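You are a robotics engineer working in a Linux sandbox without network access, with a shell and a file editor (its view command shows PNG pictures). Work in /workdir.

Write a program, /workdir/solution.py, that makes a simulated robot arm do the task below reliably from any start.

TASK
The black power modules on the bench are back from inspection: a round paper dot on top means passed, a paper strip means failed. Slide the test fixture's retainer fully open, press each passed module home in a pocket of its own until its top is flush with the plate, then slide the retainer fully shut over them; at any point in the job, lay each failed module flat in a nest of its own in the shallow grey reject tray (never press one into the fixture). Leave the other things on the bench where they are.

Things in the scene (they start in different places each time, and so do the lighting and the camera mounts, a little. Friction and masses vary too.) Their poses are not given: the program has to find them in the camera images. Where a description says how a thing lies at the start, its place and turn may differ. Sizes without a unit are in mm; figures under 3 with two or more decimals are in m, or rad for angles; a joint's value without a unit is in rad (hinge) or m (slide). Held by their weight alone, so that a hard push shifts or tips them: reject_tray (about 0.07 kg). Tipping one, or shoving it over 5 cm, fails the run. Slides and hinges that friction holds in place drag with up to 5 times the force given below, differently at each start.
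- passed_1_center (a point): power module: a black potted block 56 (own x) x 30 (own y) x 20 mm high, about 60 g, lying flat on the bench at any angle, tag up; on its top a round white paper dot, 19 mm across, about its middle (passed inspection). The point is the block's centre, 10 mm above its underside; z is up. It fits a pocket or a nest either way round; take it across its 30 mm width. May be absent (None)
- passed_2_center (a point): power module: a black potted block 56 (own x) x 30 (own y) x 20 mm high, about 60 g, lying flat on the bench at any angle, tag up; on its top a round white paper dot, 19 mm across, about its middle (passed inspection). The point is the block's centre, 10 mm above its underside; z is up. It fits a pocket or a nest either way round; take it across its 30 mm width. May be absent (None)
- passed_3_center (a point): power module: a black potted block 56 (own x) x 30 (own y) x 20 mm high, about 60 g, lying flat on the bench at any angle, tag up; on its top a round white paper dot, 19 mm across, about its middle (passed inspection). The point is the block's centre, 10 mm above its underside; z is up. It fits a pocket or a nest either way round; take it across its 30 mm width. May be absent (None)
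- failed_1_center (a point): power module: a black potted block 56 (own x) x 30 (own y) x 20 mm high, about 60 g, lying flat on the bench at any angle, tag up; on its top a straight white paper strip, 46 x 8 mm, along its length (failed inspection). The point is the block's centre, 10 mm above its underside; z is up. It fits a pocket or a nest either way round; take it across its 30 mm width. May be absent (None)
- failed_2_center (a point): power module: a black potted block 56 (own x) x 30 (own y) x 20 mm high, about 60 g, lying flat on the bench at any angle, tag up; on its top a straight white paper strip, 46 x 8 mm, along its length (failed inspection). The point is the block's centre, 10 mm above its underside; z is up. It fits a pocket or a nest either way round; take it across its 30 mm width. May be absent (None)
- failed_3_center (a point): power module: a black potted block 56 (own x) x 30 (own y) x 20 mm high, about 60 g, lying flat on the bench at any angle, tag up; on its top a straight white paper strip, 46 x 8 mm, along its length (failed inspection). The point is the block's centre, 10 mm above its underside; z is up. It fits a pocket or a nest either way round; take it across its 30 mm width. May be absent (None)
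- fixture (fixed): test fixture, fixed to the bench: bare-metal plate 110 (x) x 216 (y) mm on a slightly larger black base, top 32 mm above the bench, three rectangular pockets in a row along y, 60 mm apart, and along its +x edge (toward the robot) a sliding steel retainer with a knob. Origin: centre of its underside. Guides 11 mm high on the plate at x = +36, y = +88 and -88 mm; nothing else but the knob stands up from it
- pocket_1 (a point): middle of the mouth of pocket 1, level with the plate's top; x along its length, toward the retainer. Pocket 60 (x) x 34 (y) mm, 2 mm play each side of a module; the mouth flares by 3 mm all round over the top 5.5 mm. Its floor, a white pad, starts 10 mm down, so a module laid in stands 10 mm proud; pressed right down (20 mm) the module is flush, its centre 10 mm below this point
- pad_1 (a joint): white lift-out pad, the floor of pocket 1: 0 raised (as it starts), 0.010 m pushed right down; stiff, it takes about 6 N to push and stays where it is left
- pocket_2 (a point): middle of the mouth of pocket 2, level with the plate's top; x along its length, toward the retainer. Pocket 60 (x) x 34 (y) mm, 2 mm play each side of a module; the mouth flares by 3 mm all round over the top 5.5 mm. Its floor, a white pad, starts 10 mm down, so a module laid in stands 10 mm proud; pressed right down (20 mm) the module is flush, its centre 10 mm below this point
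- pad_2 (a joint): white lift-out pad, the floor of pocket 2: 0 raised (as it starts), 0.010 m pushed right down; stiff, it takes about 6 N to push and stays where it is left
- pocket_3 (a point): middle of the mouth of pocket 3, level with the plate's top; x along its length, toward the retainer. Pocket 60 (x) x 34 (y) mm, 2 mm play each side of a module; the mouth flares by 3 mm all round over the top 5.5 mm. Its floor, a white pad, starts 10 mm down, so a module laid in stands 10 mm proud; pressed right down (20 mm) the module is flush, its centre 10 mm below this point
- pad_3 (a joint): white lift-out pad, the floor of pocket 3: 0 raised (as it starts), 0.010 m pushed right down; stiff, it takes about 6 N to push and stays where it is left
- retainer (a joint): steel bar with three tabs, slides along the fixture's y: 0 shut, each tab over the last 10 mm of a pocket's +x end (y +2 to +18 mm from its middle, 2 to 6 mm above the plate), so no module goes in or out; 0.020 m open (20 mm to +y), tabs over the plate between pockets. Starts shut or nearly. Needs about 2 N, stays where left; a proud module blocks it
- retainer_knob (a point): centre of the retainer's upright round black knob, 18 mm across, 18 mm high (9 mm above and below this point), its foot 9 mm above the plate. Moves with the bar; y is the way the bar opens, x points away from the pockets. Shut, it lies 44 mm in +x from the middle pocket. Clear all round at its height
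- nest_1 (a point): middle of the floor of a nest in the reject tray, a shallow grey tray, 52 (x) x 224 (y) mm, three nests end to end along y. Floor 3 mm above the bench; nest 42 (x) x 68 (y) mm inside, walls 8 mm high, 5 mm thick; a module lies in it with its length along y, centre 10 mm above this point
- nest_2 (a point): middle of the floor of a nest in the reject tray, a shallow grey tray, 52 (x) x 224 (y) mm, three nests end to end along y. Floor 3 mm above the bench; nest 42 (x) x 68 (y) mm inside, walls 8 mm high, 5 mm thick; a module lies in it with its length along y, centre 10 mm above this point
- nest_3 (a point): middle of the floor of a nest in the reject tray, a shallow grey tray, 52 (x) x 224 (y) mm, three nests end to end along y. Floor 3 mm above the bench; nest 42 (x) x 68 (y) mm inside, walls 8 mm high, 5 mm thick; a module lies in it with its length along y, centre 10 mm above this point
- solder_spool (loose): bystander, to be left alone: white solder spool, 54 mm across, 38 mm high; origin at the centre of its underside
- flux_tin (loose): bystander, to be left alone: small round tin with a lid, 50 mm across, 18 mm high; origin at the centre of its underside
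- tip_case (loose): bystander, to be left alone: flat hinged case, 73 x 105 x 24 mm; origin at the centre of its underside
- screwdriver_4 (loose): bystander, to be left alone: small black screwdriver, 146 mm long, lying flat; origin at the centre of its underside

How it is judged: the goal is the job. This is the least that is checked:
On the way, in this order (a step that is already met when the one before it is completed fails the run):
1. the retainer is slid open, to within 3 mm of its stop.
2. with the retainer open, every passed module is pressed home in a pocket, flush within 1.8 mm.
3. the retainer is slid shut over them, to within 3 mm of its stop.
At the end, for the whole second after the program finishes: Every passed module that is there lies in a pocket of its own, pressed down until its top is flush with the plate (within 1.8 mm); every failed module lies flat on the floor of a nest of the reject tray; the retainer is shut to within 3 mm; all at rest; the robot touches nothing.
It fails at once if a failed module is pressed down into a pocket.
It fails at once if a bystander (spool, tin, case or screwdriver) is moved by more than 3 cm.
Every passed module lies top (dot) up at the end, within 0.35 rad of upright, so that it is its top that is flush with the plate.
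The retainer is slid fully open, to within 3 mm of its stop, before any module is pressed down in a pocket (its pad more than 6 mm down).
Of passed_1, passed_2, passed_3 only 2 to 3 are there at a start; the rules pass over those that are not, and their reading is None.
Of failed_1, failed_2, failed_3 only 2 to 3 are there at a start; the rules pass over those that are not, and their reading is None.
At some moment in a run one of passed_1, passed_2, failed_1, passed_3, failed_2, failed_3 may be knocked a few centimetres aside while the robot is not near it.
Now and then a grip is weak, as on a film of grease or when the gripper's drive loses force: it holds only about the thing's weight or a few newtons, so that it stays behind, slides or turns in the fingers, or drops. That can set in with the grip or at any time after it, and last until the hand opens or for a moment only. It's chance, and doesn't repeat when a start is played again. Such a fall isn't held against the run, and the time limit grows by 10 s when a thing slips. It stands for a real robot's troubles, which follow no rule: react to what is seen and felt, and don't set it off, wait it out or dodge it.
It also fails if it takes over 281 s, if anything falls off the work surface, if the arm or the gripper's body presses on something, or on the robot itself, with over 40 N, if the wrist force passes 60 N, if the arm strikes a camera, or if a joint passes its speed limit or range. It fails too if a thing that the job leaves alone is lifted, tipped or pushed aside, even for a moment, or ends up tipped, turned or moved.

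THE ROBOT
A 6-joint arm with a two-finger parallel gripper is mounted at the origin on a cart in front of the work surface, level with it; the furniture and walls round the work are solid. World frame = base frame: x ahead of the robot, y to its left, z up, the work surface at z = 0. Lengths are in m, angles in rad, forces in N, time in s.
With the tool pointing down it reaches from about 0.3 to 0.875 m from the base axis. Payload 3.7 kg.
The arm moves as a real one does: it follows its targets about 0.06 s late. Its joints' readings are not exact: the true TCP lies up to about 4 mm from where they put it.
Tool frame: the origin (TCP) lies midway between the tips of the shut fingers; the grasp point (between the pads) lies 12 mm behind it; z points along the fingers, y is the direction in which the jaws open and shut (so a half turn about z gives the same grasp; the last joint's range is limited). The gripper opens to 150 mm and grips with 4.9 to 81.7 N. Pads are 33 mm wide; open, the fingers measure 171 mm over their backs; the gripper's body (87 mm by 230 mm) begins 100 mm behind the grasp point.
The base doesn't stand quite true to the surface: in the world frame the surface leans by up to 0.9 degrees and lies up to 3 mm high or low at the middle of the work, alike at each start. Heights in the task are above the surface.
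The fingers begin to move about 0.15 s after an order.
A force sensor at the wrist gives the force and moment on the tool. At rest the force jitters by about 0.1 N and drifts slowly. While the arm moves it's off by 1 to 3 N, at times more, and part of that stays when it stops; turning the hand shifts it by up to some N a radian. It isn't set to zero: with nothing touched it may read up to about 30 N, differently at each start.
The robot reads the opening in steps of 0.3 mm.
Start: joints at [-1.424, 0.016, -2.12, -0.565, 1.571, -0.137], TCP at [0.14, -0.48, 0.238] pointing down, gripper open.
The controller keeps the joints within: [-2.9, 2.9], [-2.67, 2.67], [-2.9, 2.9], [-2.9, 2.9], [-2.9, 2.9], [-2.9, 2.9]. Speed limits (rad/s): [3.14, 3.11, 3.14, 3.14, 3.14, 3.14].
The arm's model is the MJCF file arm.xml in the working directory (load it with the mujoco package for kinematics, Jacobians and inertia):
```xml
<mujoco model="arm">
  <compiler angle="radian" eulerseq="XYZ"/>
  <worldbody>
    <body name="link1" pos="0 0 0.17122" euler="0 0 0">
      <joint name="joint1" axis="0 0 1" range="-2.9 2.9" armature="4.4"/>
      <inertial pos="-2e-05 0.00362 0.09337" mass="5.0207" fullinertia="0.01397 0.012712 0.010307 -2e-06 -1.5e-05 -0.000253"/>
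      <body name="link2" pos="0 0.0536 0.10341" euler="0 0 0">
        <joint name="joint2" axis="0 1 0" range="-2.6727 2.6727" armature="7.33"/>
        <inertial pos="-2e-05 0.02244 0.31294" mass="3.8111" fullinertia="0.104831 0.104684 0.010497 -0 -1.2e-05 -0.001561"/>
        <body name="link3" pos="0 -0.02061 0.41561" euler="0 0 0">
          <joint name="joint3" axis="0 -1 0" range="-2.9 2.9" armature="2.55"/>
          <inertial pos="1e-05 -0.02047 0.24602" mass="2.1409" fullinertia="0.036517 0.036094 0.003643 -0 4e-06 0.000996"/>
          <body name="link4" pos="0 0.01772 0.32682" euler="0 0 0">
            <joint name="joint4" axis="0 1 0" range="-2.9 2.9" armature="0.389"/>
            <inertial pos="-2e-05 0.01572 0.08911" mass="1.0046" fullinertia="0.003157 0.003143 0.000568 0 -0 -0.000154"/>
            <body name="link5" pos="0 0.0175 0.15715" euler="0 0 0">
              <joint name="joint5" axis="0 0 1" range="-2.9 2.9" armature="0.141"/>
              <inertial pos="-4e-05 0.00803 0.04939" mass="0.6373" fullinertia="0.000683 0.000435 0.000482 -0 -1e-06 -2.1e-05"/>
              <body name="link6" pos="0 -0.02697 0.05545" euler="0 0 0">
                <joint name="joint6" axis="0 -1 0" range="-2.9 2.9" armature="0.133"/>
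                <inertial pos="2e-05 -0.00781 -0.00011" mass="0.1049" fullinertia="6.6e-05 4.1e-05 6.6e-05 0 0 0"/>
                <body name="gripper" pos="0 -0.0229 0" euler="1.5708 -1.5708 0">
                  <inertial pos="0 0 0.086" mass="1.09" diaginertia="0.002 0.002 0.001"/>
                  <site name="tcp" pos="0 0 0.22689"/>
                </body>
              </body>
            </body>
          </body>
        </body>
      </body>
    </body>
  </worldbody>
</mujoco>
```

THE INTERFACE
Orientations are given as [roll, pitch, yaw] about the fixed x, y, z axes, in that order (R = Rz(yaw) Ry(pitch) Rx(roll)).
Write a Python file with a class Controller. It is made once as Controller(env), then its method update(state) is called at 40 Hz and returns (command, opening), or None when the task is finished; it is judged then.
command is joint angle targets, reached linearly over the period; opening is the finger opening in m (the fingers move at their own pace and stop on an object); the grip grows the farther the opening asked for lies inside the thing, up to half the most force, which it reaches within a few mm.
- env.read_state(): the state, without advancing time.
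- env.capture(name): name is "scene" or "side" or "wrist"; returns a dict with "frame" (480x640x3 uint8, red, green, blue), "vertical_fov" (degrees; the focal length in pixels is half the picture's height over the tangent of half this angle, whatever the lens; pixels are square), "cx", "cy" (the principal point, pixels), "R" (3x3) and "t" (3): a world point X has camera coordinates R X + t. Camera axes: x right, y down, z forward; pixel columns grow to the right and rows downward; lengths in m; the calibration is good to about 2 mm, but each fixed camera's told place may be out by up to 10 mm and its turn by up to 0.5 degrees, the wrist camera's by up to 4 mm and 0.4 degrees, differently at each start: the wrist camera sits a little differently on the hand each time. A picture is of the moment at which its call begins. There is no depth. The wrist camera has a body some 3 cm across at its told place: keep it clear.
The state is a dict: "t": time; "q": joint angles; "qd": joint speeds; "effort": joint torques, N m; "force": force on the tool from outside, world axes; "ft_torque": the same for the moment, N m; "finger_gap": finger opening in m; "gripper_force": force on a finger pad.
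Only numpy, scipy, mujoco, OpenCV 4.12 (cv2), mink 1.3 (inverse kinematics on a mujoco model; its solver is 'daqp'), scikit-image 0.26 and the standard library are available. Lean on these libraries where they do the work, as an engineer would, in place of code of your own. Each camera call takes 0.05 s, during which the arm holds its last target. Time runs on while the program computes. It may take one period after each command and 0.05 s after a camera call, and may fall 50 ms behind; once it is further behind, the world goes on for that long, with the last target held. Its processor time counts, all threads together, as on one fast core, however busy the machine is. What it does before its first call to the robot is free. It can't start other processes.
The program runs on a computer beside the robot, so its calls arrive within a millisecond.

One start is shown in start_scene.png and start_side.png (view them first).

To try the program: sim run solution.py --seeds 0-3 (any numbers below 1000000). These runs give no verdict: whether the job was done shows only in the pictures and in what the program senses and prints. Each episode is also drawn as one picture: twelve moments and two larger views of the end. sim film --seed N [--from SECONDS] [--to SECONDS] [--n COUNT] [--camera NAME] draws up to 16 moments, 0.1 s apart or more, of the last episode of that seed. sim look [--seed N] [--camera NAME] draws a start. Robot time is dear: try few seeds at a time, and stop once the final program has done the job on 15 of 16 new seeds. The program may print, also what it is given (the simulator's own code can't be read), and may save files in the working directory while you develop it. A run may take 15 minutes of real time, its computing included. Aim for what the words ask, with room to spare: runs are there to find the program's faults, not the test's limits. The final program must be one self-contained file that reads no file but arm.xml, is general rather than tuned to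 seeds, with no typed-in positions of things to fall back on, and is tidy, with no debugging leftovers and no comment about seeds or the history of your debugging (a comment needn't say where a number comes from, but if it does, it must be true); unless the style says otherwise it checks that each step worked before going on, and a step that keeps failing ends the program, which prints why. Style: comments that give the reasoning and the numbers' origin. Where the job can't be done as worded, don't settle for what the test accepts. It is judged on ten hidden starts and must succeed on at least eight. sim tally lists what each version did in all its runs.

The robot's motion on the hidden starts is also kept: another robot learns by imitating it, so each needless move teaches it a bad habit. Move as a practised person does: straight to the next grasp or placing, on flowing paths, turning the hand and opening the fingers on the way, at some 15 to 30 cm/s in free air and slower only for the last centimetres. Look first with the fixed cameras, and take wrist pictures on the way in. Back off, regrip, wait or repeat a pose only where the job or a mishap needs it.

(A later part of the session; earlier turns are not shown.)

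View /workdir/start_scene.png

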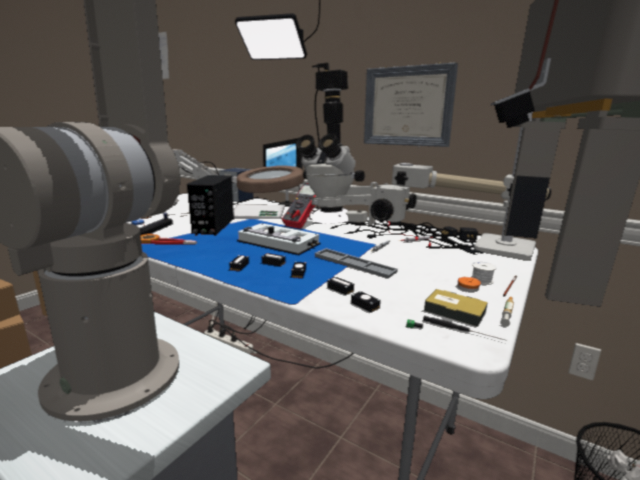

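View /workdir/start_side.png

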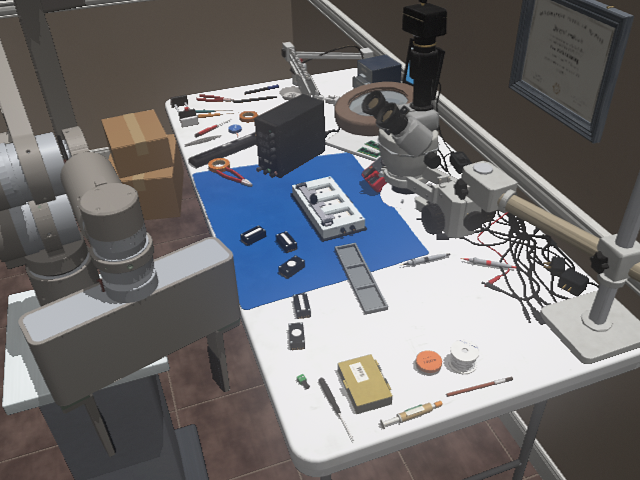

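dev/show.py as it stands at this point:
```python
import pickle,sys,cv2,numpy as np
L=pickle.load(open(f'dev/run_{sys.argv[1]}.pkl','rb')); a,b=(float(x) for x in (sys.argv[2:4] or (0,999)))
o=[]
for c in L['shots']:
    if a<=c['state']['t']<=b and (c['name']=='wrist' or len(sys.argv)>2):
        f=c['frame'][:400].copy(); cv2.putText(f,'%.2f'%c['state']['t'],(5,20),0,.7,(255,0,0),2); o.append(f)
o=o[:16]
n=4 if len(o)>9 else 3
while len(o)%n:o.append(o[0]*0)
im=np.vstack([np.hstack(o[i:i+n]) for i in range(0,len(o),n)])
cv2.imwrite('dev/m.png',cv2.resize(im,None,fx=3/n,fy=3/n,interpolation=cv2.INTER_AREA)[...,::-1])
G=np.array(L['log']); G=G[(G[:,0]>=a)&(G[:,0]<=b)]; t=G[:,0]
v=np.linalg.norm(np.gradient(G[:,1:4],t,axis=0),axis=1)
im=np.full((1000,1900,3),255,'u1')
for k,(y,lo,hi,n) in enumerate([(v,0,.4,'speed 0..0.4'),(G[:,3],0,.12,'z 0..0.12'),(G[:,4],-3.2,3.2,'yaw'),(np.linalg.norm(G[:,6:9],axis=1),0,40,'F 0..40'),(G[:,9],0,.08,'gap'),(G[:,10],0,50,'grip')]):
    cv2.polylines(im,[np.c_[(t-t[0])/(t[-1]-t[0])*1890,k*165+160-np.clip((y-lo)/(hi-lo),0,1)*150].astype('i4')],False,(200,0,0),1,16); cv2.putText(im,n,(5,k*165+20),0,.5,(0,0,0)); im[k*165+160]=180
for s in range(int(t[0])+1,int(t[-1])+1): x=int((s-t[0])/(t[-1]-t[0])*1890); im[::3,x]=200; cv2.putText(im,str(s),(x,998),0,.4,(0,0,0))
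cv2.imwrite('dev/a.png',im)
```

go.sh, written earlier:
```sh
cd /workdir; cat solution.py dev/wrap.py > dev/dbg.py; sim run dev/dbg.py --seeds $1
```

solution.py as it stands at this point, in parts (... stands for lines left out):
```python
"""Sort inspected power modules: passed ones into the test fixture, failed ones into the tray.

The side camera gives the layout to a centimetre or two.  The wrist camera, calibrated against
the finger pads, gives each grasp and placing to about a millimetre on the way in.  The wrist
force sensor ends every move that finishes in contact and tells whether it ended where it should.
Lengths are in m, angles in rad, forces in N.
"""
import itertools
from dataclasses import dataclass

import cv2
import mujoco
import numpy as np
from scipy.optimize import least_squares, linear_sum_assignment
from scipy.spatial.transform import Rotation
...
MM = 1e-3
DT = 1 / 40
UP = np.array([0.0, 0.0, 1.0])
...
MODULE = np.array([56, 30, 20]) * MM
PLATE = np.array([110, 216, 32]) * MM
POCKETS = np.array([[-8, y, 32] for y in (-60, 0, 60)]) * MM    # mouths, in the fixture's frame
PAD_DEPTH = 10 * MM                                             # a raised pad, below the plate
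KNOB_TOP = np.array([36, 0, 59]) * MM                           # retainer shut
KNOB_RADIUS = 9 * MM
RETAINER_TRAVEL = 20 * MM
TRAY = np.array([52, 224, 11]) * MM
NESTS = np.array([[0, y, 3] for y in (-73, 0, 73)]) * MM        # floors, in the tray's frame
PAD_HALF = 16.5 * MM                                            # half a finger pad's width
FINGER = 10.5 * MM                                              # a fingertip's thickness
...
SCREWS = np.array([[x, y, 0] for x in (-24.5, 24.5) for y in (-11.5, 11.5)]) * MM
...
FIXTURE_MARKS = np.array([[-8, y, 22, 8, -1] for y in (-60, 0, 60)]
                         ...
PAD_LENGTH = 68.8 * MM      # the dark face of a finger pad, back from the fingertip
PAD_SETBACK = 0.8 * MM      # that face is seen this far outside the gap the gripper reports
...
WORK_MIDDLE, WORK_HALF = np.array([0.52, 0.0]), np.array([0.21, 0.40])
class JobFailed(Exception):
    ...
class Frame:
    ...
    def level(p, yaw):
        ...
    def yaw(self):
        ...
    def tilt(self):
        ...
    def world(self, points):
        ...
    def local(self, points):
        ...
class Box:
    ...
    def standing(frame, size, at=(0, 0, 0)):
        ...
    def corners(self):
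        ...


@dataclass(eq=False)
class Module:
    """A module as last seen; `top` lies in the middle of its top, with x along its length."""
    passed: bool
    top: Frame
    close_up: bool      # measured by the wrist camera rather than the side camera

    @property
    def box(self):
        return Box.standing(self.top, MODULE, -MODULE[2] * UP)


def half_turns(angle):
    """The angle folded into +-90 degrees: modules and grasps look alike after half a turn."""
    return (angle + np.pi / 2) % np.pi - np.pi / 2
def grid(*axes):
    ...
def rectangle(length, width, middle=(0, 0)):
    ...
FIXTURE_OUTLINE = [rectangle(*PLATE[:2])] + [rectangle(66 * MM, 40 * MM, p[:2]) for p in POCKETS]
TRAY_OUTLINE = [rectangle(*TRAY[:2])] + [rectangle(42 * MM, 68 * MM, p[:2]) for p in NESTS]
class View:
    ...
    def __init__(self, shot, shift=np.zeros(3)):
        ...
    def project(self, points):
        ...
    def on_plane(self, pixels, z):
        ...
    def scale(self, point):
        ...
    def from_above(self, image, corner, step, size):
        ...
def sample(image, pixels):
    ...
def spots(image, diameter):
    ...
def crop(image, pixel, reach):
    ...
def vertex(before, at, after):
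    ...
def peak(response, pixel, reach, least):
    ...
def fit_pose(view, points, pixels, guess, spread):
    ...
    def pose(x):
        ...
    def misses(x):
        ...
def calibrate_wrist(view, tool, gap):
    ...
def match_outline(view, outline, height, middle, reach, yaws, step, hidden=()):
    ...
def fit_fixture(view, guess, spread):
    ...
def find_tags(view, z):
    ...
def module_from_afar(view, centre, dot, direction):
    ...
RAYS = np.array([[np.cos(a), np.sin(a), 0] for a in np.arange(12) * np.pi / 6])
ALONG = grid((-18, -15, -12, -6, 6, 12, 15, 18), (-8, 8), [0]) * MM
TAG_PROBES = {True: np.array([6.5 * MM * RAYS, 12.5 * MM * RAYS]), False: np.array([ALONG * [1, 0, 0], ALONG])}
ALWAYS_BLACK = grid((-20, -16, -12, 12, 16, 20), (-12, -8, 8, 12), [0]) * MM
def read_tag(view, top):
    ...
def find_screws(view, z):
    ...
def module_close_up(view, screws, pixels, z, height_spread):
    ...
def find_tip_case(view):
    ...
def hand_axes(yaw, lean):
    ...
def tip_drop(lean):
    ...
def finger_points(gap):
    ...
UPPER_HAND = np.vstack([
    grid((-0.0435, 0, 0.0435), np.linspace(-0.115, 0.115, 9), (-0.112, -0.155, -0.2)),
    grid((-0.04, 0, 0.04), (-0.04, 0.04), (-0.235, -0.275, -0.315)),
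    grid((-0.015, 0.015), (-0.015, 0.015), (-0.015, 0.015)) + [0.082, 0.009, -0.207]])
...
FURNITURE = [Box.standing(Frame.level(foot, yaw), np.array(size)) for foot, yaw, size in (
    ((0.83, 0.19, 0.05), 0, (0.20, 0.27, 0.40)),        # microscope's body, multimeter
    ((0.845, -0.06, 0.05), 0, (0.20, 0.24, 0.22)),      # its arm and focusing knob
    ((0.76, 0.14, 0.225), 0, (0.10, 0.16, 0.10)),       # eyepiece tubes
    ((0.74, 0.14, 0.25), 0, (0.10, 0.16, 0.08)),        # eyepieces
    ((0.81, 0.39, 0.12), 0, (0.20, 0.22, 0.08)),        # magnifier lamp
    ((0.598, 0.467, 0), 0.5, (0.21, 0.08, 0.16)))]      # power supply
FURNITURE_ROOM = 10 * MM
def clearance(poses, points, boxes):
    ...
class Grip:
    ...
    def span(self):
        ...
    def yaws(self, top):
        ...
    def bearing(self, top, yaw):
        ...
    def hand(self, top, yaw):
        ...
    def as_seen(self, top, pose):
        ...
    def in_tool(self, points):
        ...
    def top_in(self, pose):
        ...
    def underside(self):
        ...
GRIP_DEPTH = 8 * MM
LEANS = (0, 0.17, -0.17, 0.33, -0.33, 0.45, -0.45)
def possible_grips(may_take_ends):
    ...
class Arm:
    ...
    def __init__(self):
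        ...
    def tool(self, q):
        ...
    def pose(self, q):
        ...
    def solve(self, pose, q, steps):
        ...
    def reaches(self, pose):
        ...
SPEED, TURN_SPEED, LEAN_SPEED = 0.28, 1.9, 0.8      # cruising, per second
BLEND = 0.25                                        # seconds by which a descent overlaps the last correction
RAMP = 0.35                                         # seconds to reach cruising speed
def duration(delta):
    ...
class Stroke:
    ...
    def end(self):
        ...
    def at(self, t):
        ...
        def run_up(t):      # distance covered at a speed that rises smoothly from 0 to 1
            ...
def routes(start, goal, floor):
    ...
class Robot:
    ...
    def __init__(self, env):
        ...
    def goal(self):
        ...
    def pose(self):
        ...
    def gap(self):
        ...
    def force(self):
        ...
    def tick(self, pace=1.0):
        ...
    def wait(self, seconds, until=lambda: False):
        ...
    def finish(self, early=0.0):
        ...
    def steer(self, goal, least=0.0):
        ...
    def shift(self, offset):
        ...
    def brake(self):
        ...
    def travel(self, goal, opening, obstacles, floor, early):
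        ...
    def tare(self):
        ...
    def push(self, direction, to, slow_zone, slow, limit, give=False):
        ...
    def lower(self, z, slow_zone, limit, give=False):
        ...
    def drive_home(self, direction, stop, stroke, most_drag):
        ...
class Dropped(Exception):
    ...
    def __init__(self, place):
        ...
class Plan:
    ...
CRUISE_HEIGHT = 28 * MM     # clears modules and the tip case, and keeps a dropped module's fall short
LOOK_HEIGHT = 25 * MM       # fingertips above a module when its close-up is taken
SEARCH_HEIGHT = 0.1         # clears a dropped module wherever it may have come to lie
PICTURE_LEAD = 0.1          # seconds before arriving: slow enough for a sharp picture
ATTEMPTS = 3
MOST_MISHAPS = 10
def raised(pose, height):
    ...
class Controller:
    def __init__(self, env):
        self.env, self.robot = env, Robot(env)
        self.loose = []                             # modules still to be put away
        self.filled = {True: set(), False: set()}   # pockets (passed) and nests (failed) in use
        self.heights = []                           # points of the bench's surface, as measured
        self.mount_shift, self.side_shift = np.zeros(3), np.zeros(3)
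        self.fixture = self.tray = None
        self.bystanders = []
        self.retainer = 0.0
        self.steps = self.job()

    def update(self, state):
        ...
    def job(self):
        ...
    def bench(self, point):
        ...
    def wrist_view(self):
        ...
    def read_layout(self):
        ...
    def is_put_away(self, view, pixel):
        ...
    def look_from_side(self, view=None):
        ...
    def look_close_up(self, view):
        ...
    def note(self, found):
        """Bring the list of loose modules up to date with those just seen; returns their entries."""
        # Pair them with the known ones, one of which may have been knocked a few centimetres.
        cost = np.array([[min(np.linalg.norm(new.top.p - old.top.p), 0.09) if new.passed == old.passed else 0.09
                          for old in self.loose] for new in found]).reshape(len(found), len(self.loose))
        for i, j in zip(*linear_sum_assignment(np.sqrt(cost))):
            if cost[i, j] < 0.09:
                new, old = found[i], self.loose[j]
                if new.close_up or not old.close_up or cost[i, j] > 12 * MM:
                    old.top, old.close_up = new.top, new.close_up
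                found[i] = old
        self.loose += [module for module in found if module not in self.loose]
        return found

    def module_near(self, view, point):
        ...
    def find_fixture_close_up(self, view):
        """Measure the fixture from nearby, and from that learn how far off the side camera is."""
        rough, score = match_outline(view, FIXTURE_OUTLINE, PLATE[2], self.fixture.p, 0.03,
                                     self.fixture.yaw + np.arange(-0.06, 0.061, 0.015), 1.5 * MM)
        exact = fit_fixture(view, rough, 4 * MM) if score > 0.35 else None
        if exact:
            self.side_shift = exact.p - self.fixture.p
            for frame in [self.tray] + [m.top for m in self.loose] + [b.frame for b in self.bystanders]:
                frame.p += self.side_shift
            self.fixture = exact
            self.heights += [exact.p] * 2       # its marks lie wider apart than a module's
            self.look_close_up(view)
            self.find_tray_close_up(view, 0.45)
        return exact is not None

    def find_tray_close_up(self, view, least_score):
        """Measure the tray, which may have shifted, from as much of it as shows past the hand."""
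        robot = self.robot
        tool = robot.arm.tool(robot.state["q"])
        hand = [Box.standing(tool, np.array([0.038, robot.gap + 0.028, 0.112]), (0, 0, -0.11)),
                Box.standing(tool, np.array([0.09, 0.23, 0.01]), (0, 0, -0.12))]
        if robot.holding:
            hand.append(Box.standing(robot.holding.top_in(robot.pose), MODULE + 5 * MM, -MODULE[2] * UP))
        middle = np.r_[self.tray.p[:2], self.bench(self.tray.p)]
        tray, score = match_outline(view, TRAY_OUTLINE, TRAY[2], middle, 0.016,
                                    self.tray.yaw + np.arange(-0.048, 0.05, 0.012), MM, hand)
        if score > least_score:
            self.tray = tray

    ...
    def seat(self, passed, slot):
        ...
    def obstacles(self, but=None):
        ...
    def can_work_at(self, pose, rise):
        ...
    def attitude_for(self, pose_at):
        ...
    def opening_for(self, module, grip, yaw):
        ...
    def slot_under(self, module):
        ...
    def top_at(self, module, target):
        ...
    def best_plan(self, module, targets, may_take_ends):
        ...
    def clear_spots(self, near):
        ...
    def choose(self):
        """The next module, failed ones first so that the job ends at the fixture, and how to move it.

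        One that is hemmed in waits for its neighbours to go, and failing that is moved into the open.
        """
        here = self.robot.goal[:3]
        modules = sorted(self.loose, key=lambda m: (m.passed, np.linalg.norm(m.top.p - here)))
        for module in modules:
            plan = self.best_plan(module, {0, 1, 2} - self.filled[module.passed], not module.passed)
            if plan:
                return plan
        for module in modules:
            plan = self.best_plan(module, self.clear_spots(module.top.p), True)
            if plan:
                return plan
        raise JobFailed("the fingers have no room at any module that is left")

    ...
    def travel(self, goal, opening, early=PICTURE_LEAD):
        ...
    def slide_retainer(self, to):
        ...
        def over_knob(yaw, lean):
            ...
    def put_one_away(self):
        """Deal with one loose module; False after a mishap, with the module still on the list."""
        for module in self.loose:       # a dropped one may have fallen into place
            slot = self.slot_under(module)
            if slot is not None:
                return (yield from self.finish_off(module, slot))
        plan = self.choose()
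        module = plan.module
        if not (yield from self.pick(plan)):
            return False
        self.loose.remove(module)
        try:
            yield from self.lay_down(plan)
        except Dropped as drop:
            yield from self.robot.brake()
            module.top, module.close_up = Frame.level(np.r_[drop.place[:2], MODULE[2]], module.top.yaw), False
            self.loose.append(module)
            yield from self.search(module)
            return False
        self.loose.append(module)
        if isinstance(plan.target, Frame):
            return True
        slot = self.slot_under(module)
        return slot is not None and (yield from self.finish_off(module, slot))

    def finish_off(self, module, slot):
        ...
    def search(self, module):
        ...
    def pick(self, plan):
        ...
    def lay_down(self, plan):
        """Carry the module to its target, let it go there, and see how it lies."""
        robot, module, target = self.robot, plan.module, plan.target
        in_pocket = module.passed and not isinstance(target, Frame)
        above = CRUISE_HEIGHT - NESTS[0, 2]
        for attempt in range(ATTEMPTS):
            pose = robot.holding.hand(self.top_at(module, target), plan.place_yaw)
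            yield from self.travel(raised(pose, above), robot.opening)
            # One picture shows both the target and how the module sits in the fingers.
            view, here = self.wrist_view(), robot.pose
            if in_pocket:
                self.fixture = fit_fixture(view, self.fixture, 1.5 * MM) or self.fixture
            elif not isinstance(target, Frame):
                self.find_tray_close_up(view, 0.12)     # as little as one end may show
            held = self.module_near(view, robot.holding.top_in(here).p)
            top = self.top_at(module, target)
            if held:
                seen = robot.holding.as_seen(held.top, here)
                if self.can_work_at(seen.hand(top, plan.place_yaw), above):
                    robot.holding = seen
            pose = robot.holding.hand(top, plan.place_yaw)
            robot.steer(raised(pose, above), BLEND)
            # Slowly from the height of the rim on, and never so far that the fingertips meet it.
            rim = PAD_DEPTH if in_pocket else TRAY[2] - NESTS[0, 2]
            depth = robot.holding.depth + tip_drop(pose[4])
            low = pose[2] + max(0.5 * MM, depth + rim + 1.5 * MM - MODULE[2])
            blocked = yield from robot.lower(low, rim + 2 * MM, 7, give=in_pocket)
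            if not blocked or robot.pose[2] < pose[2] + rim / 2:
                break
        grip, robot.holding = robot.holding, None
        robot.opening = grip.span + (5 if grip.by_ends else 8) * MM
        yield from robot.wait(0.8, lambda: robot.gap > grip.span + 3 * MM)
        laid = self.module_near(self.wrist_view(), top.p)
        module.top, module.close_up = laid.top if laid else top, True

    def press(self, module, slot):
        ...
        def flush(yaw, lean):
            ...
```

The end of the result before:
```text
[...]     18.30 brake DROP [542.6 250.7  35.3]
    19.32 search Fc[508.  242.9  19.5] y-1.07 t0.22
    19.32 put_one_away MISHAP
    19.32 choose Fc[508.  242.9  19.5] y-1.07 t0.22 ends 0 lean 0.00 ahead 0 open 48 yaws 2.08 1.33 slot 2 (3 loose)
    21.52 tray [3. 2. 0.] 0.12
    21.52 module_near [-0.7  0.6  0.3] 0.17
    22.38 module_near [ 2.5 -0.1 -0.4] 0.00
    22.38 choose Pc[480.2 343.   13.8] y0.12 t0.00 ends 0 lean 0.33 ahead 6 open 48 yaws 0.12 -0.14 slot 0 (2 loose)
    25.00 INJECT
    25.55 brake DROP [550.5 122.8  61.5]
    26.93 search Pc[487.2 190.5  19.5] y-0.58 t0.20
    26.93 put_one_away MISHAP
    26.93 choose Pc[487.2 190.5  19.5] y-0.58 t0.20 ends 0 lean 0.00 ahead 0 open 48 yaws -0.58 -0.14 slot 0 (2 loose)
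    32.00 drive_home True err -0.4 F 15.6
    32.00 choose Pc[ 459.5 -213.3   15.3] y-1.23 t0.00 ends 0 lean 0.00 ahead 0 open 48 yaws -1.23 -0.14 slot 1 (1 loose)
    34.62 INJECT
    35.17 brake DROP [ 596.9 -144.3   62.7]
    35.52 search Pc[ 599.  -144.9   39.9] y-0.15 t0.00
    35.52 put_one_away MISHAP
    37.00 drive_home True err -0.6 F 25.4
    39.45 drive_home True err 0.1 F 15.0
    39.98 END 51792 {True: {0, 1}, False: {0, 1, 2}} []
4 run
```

```bash
cd /workdir; python dev/show.py 67450 31 36
```

View /workdir/dev/m.png

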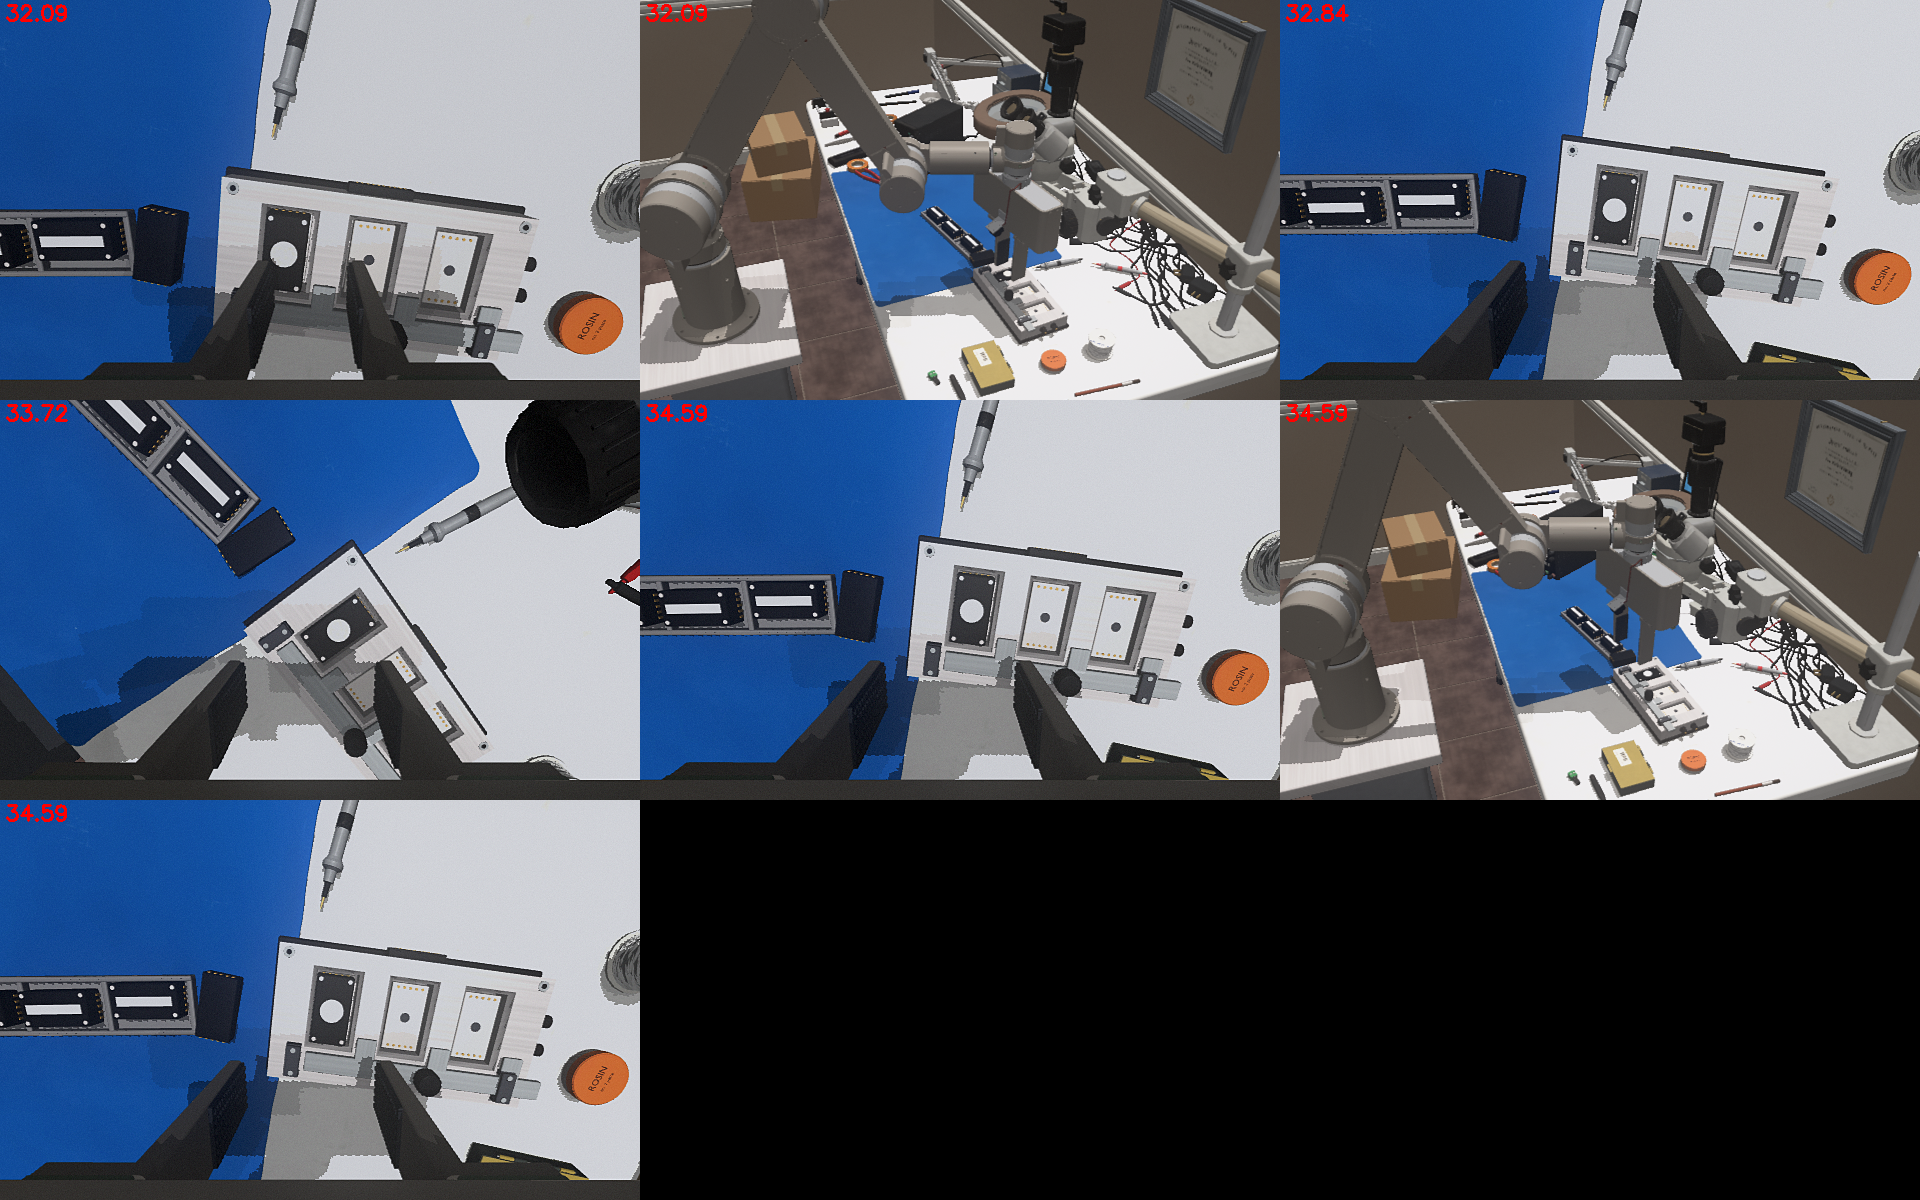

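```bash
cd /workdir; python - <<'E'
s=open('solution.py').read()
def rep(a,b):
    global s
    assert s.count(a)>=1,a
    s=s.replace(a,b)
rep('''TRAY[2], middle, 0.016,
                                    self.tray.yaw + np.arange(-0.048, 0.05, 0.012), MM, hand)
        if score > least_score:
            self.tray = tray
''','''TRAY[2], middle, 0.014 if self.tray_measured else 0.03,
                                    self.tray.yaw + np.arange(-0.048, 0.05, 0.012), MM, hand)
        if score > least_score:
            self.tray, self.tray_measured = tray, True
''')
rep("        self.bystanders = []\n","        self.tray_measured = False                  # by the wrist camera\n        self.bystanders = []\n")
rep("self.find_tray_close_up(view, 0.45)","self.find_tray_close_up(view, 0.4)")
rep("self.find_tray_close_up(view, 0.12) ","self.find_tray_close_up(view, 0.1)  ")
rep('''            plan = self.best_plan(module, {0, 1, 2} - self.filled[module.passed], not module.passed)
''','''            free = {0, 1, 2} - self.filled[module.passed]
            if not (module.passed or self.tray_measured):
                free = free & {1} or free       # over the middle nest the camera sees enough of the tray
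            plan = self.best_plan(module, free, not module.passed)
''')
i=s.index("        # Pair them with"); j=s.index("                new, old = found[i]")
s=s[:i]+'''        cost = np.ones((len(found), len(self.loose)))
        for (i, new), (j, old) in itertools.product(enumerate(found), enumerate(self.loose)):
            distance = np.linalg.norm(new.top.p - old.top.p)
            if new.passed == old.passed and distance < old.doubt:
                cost[i, j] = distance
        # The square root favours one long shift over several short ones.
        for i, j in zip(*linear_sum_assignment(np.sqrt(cost))):
            if cost[i, j] < 1:
'''+s[j:]
rep("old.top, old.close_up = new.top, new.close_up","old.top, old.close_up, old.doubt = new.top, new.close_up, new.doubt")
rep('''side camera

    @property
    def box''','''side camera
    doubt: float = 0.09     # how far from here it may turn up, were it knocked

    @property
    def box''')
rep('''            module.top, module.close_up = Frame.level(np.r_[drop.place[:2], MODULE[2]], module.top.yaw), False
''','''            module.top = Frame.level(np.r_[drop.place[:2], MODULE[2]], module.top.yaw)
            module.close_up, module.doubt = False, 0.2
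''')
rep('''                if self.can_work_at(seen.hand(top, plan.place_yaw), above):''','''                in_fingers = seen.depth + tip_drop(seen.lean) > MM
                if in_fingers and self.can_work_at(seen.hand(top, plan.place_yaw), above):''')
open('solution.py','w').write(s)
E
bash dev/go.sh 13-24 | grep -v choose
```

```text
seed 13: ran (34.42 s, 0.12 s of it while the program computed)
  peaks (forces smoothed over 0.04 s; joint_speed as a share of its limit): {'wrist_N': 28.04, 'joint_speed': 0.54}
     2.47 find_fixture_close_up True [ 578.4 -109.8   -2.9] 3.034 side [ 4.4 -1.8 -2.9] mount [-1.3 -2.8  2.5] tray [560.4 193.2  -2.9]
     4.57 drive_home True err -0.1 F 14.6
     7.69 tray [-1.  5.  0.] 0.39
    17.59 drive_home True err -0.1 F 18.1
    23.22 drive_home True err -0.5 F 19.9
    29.99 drive_home True err -0.8 F 20.1
    32.49 drive_home True err -0.1 F 14.8
    33.02 END 90251 {True: {0, 1, 2}, False: {0, 1}} []
seed 14: stopped at 41.68 s: the program stopped with an error, or used up its computing time (41.68 s, 0.13 s of it while the program computed)
  peaks (forces smoothed over 0.04 s; joint_speed as a share of its limit): {'wrist_N': 26.77, 'joint_speed': 0.63}
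    Traceback (most recent call last):
      File "/workdir/dev/dbg.py", line 1378, in update
        print(_t(),'END',k,s.filled,[_ms(m) for m in s.loose]); _pk.dump(_L,open(f'/workdir/dev/run_{k}.pkl','wb'))
                                                                ~~~~~~~~^^^^^^^^^^^^^^^^^^^^^^^^^^^^^^^^^^^^^^^^^^^
    OSError: [Errno 27] File too large
     2.38 tray [11.  8.  0.] 0.31
     2.38 find_fixture_close_up True [ 584.1 -139.7   -2.7] -3.009 side [ 4.1  4.3 -2.7] mount [ 0.4 -1.3  1.6] tray [659.1 163.3  -2.7]
     4.26 drive_home True err 0.4 F 12.7
     8.06 tray [9. 8. 0.] 0.29
    15.86 drive_home True err 0.1 F 24.7
    17.06 search Pc[ 432.  -109.4   15.1] y0.42 t0.00
    17.06 put_one_away MISHAP
    19.03 search Pc[ 432.3 -109.7   15.1] y0.42 t0.00
    19.03 put_one_away MISHAP
    21.53 search Pc[ 432.3 -109.7   15. ] y0.42 t0.00
    21.53 put_one_away MISHAP
    24.03 search Pc[ 432.3 -109.8   14.8] y0.41 t0.00
    24.03 put_one_away MISHAP
    26.53 search Pc[ 432.3 -109.7   14.9] y0.42 t0.00
    26.53 put_one_away MISHAP
    29.03 search Pc[ 432.3 -109.8   14.8] y0.42 t0.00
    29.03 put_one_away MISHAP
    31.53 search Pc[ 432.3 -109.8   14.8] y0.42 t0.00
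    31.53 put_one_away MISHAP
    34.03 search Pc[ 432.3 -109.8   14.8] y0.42 t0.00
    34.03 put_one_away MISHAP
    36.53 search Pc[ 432.3 -109.8   14.8] y0.42 t0.00
    36.53 put_one_away MISHAP
    39.03 search Pc[ 432.3 -109.8   14.7] y0.42 t0.00
    39.03 put_one_away MISHAP
    41.53 search Pc[ 432.2 -109.8   14.7] y0.42 t0.00
    41.53 put_one_away MISHAP
    Stopping: the modules keep slipping or will not go into their places.
    41.53 END 62910 {True: {0}, False: {1}} ['Pc[ 466.4 -208.8   15.2] y0.47 t0.00', 'Pc[ 432.2 -109.8   14.7] y0.42 t0.00', 'Fc[447.5  50.9  15.5] y1.51 t0.00']
seed 15: ran (30.38 s, 0.18 s of it while the program computed)
  peaks (forces smoothed over 0.04 s; joint_speed as a share of its limit): {'wrist_N': 28.06, 'joint_speed': 0.65}
     3.24 tray [-8. 11.  0.] 0.44
     3.24 find_fixture_close_up True [575.  178.3  -6.1] 2.949 side [ 4.   7.3 -6.1] mount [-1.7  3.2  3.4] tray [ 609.  -188.7   -4.1]
     5.34 drive_home True err 1.9 F 14.0
     9.17 tray [13. -9.  0.] 0.42
    14.01 tray [ 3. -2.  0.] 0.14
    20.93 drive_home True err -0.6 F 24.9
    26.11 drive_home True err -2.3 F 27.0
    28.46 drive_home True err -0.3 F 15.1
    28.98 END 66952 {True: {1, 2}, False: {0, 1}} []
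seed 16: ran (13.65 s, 0.12 s of it while the program computed)
  peaks (forces smoothed over 0.04 s; joint_speed as a share of its limit): {'wrist_N': 12.99, 'joint_speed': 0.7}
     2.38 tray [12.  7.  0.] 0.48
     2.38 find_fixture_close_up True [ 582.2 -164.2   -2.8] 3.068 side [-6.8  0.8 -2.8] mount [0.8 0.  3. ] tray [609.2 121.8  -3.7]
     4.22 drive_home True err -0.1 F 10.5
     7.53 tray [-6.  6.  0.] 0.31
    Stopping: a module cannot be found with its tag up.
    12.20 END 83428 {True: set(), False: {1}} ['Pc[ 467.9 -124.    16. ] y-1.12 t0.00', 'Pc[453.7  79.3  14.8] y-1.17 t0.00', 'F[437.7 221.6  16.3] y0.65 t0.00', 'F[621.6  37.1  16.3] y-1.35
seed 17: ran (31.07 s, 0.14 s of it while the program computed)
  peaks (forces smoothed over 0.04 s; joint_speed as a share of its limit): {'wrist_N': 20.48, 'joint_speed': 0.71}
     3.34 tray [-10.  -1.   0.] 0.48
     3.34 find_fixture_close_up True [578.8 212.1  -5.8] 3.074 side [10.8 11.1 -5.8] mount [-3.6  0.1  3.3] tray [ 568.8 -136.9   -3. ]
     5.39 drive_home True err -0.4 F 15.7
     9.12 tray [8. 2. 0.] 0.56
    19.74 drive_home True err -0.6 F 14.6
    24.92 drive_home True err -0.1 F 16.0
    Stopping: the hand has no room at the fixture.
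    29.62 END 88867 {True: {1, 2}, False: {1, 2}} ['Pc[592.  272.8  35.7] y-0.07 t0.00']
seed 18: ran (36.78 s, 0.12 s of it while the program computed)
  peaks (forces smoothed over 0.04 s; joint_speed as a share of its limit): {'wrist_N': 31.5, 'joint_speed': 0.77}
     2.50 tray [12.  6.  0.] 0.49
     2.50 find_fixture_close_up True [ 599.3 -143.3   -2.7] 2.961 side [ -1.7 -17.3  -2.7] mount [ 1.  -1.1  3.4] tray [623.3 147.7  -2.2]
     4.72 drive_home True err 0.5 F 14.0
     8.28 tray [-6.  6.  0.] 0.20
    12.15 tray [ 2. -3.  0.] 0.22
    18.82 drive_home True err -0.1 F 20.5
    24.60 drive_home True err -0.8 F 23.7
    32.42 drive_home True err -0.4 F 28.6
    34.85 drive_home True err 0.2 F 13.7
    35.38 END 4075 {True: {0, 1, 2}, False: {0, 1}} []
seed 19: ran (34.47 s, 0.09 s of it while the program computed)
  peaks (forces smoothed over 0.04 s; joint_speed as a share of its limit): {'wrist_N': 28.64, 'joint_speed': 0.6}
     2.52 tray [18.  1.  0.] 0.16
     2.52 find_fixture_close_up True [ 590.4 -100.2   -2.9] 2.951 side [-1.6 -4.2 -2.9] mount [-0.7  1.7  0.8] tray [578.4 229.8  -2.9]
     4.72 drive_home True err 1.1 F 14.3
     8.54 tray [5. 8. 0.] 0.33
     9.39 module_near [-0.4 -0.  -5.3] 0.00
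    13.02 module_near [-0.4 -0.4 -2.6] 0.01
    18.47 tray [ 3. -1.  0.] 0.13
    19.44 module_near [-0.3 -0.4 -2. ] 0.01
    24.99 drive_home True err -0.2 F 25.4
    30.17 drive_home True err -2.1 F 22.3
    32.54 drive_home True err -0.2 F 14.2
    33.07 END 39023 {True: {0, 1}, False: {0, 1, 2}} []
seed 20: ran (24.05 s, 0.25 s of it while the program computed)
  peaks (forces smoothed over 0.04 s; joint_speed as a share of its limit): {'wrist_N': 31.57, 'joint_speed': 0.59}
     2.45 tray [12.  7.  0.] 0.31
     2.45 find_fixture_close_up True [ 553.8 -103.6   -3.2] 3.141 side [-2.2  7.4 -3.2] mount [-1.3 -0.7  2.5] tray [538.8 196.4  -3.2]
     4.53 drive_home True err 0.4 F 14.9
     7.72 tray [ 9. 15.  0.] 0.31
     8.62 module_near [-0.4 -0.3 -2. ] 0.01
    11.18 tray [-4. -2.  0.] 0.13
    17.32 drive_home True err -1.3 F 21.8
    22.52 drive_home True err 0.3 F 21.3
    Stopping: the fingers have no room at any module that is left.
    22.52 END 32659 {True: {1, 2}, False: {0, 1}} ['F[490.3 378.4  16. ] y-1.25 t0.00']
seed 21: ran (37.6 s, 0.12 s of it while the program computed)
  peaks (forces smoothed over 0.04 s; joint_speed as a share of its limit): {'wrist_N': 31.52, 'joint_speed': 0.7}
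     3.20 tray [1. 8. 0.] 0.64
     3.20 find_fixture_close_up True [641.3 123.8  -5. ] 2.967 side [13.3 12.8 -5. ] mount [-2.5 -1.   1.8] tray [ 582.3 -159.2   -4. ]
     5.55 drive_home True err 0.2 F 18.4
     8.65 tray [-1. -2.  0.] 0.12
    19.98 drive_home True err 0.1 F 20.2
    26.38 drive_home True err 0.5 F 23.8
    32.83 drive_home True err 0.2 F 15.1
    35.67 drive_home True err 0.3 F 18.1
    36.20 END 2610 {True: {0, 1, 2}, False: {0, 2}} []
seed 22: ran (29.33 s, 0.08 s of it while the program computed)
  peaks (forces smoothed over 0.04 s; joint_speed as a share of its limit): {'wrist_N': 25.98, 'joint_speed': 0.6}
     2.58 tray [10. -3.  0.] 0.56
     2.58 find_fixture_close_up True [595.2 -70.8  -3. ] -3.088 side [ 0.2 -7.8 -3. ] mount [ 0.  -1.2 -0.5] tray [629.2 199.2  -2.6]
     4.91 drive_home True err 0.0 F 18.2
     9.26 tray [-4.  3.  0.] 0.16
    10.13 module_near [-0.  -0.5 -2.5] 0.00
    13.03 tray [-1.  1.  0.] 0.21
    19.43 drive_home True err 0.3 F 19.8
    24.71 drive_home True err -0.7 F 20.9
    27.41 drive_home True err 0.4 F 18.7
    27.93 END 14745 {True: {0, 1}, False: {0, 1}} []
seed 23: ran (34.68 s, 0.16 s of it while the program computed)
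  peaks (forces smoothed over 0.04 s; joint_speed as a share of its limit): {'wrist_N': 30.77, 'joint_speed': 0.73}
     3.33 tray [ 0. 11.  0.] 0.67
     3.33 find_fixture_close_up True [622.9 161.4  -5.3] 2.973 side [ 9.9  2.4 -5.3] mount [-0.1 -1.1  4.1] tray [ 571.9 -133.6   -2.9]
     5.41 drive_home True err -0.1 F 16.6
    12.36 tray [ 0. -2.  0.] 0.12
    18.71 drive_home True err -0.8 F 16.1
    24.73 drive_home True err 0.4 F 17.7
    30.11 drive_home True err 0.2 F 22.6
    32.76 drive_home True err -0.3 F 15.8
    33.28 END 15317 {True: {0, 1, 2}, False: {0, 1}} []
seed 24: ran (35.34 s, 0.14 s of it while the program computed)
  peaks (forces smoothed over 0.04 s; joint_speed as a share of its limit): {'wrist_N': 22.4, 'joint_speed': 0.77}
     2.44 tray [0. 6. 0.] 0.27
     2.44 find_fixture_close_up True [561.9 -93.1  -3.1] 3.135 side [ 2.9 11.9 -3.1] mount [-4.3  2.5 -0.4] tray [570.9 221.9  -3.1]
     4.37 drive_home True err 0.4 F 11.4
     8.92 tray [4. 5. 0.] 0.38
     9.77 module_near [-0.2  0.3 -2. ] 0.00
    18.77 drive_home True err -0.4 F 19.7
    24.42 drive_home True err -0.6 F 20.3
    31.17 drive_home True err -0.7 F 20.1
    33.42 drive_home True err -0.2 F 10.9
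    33.94 END 23654 {True: {0, 1, 2}, False: {0, 1}} []
12 run
```

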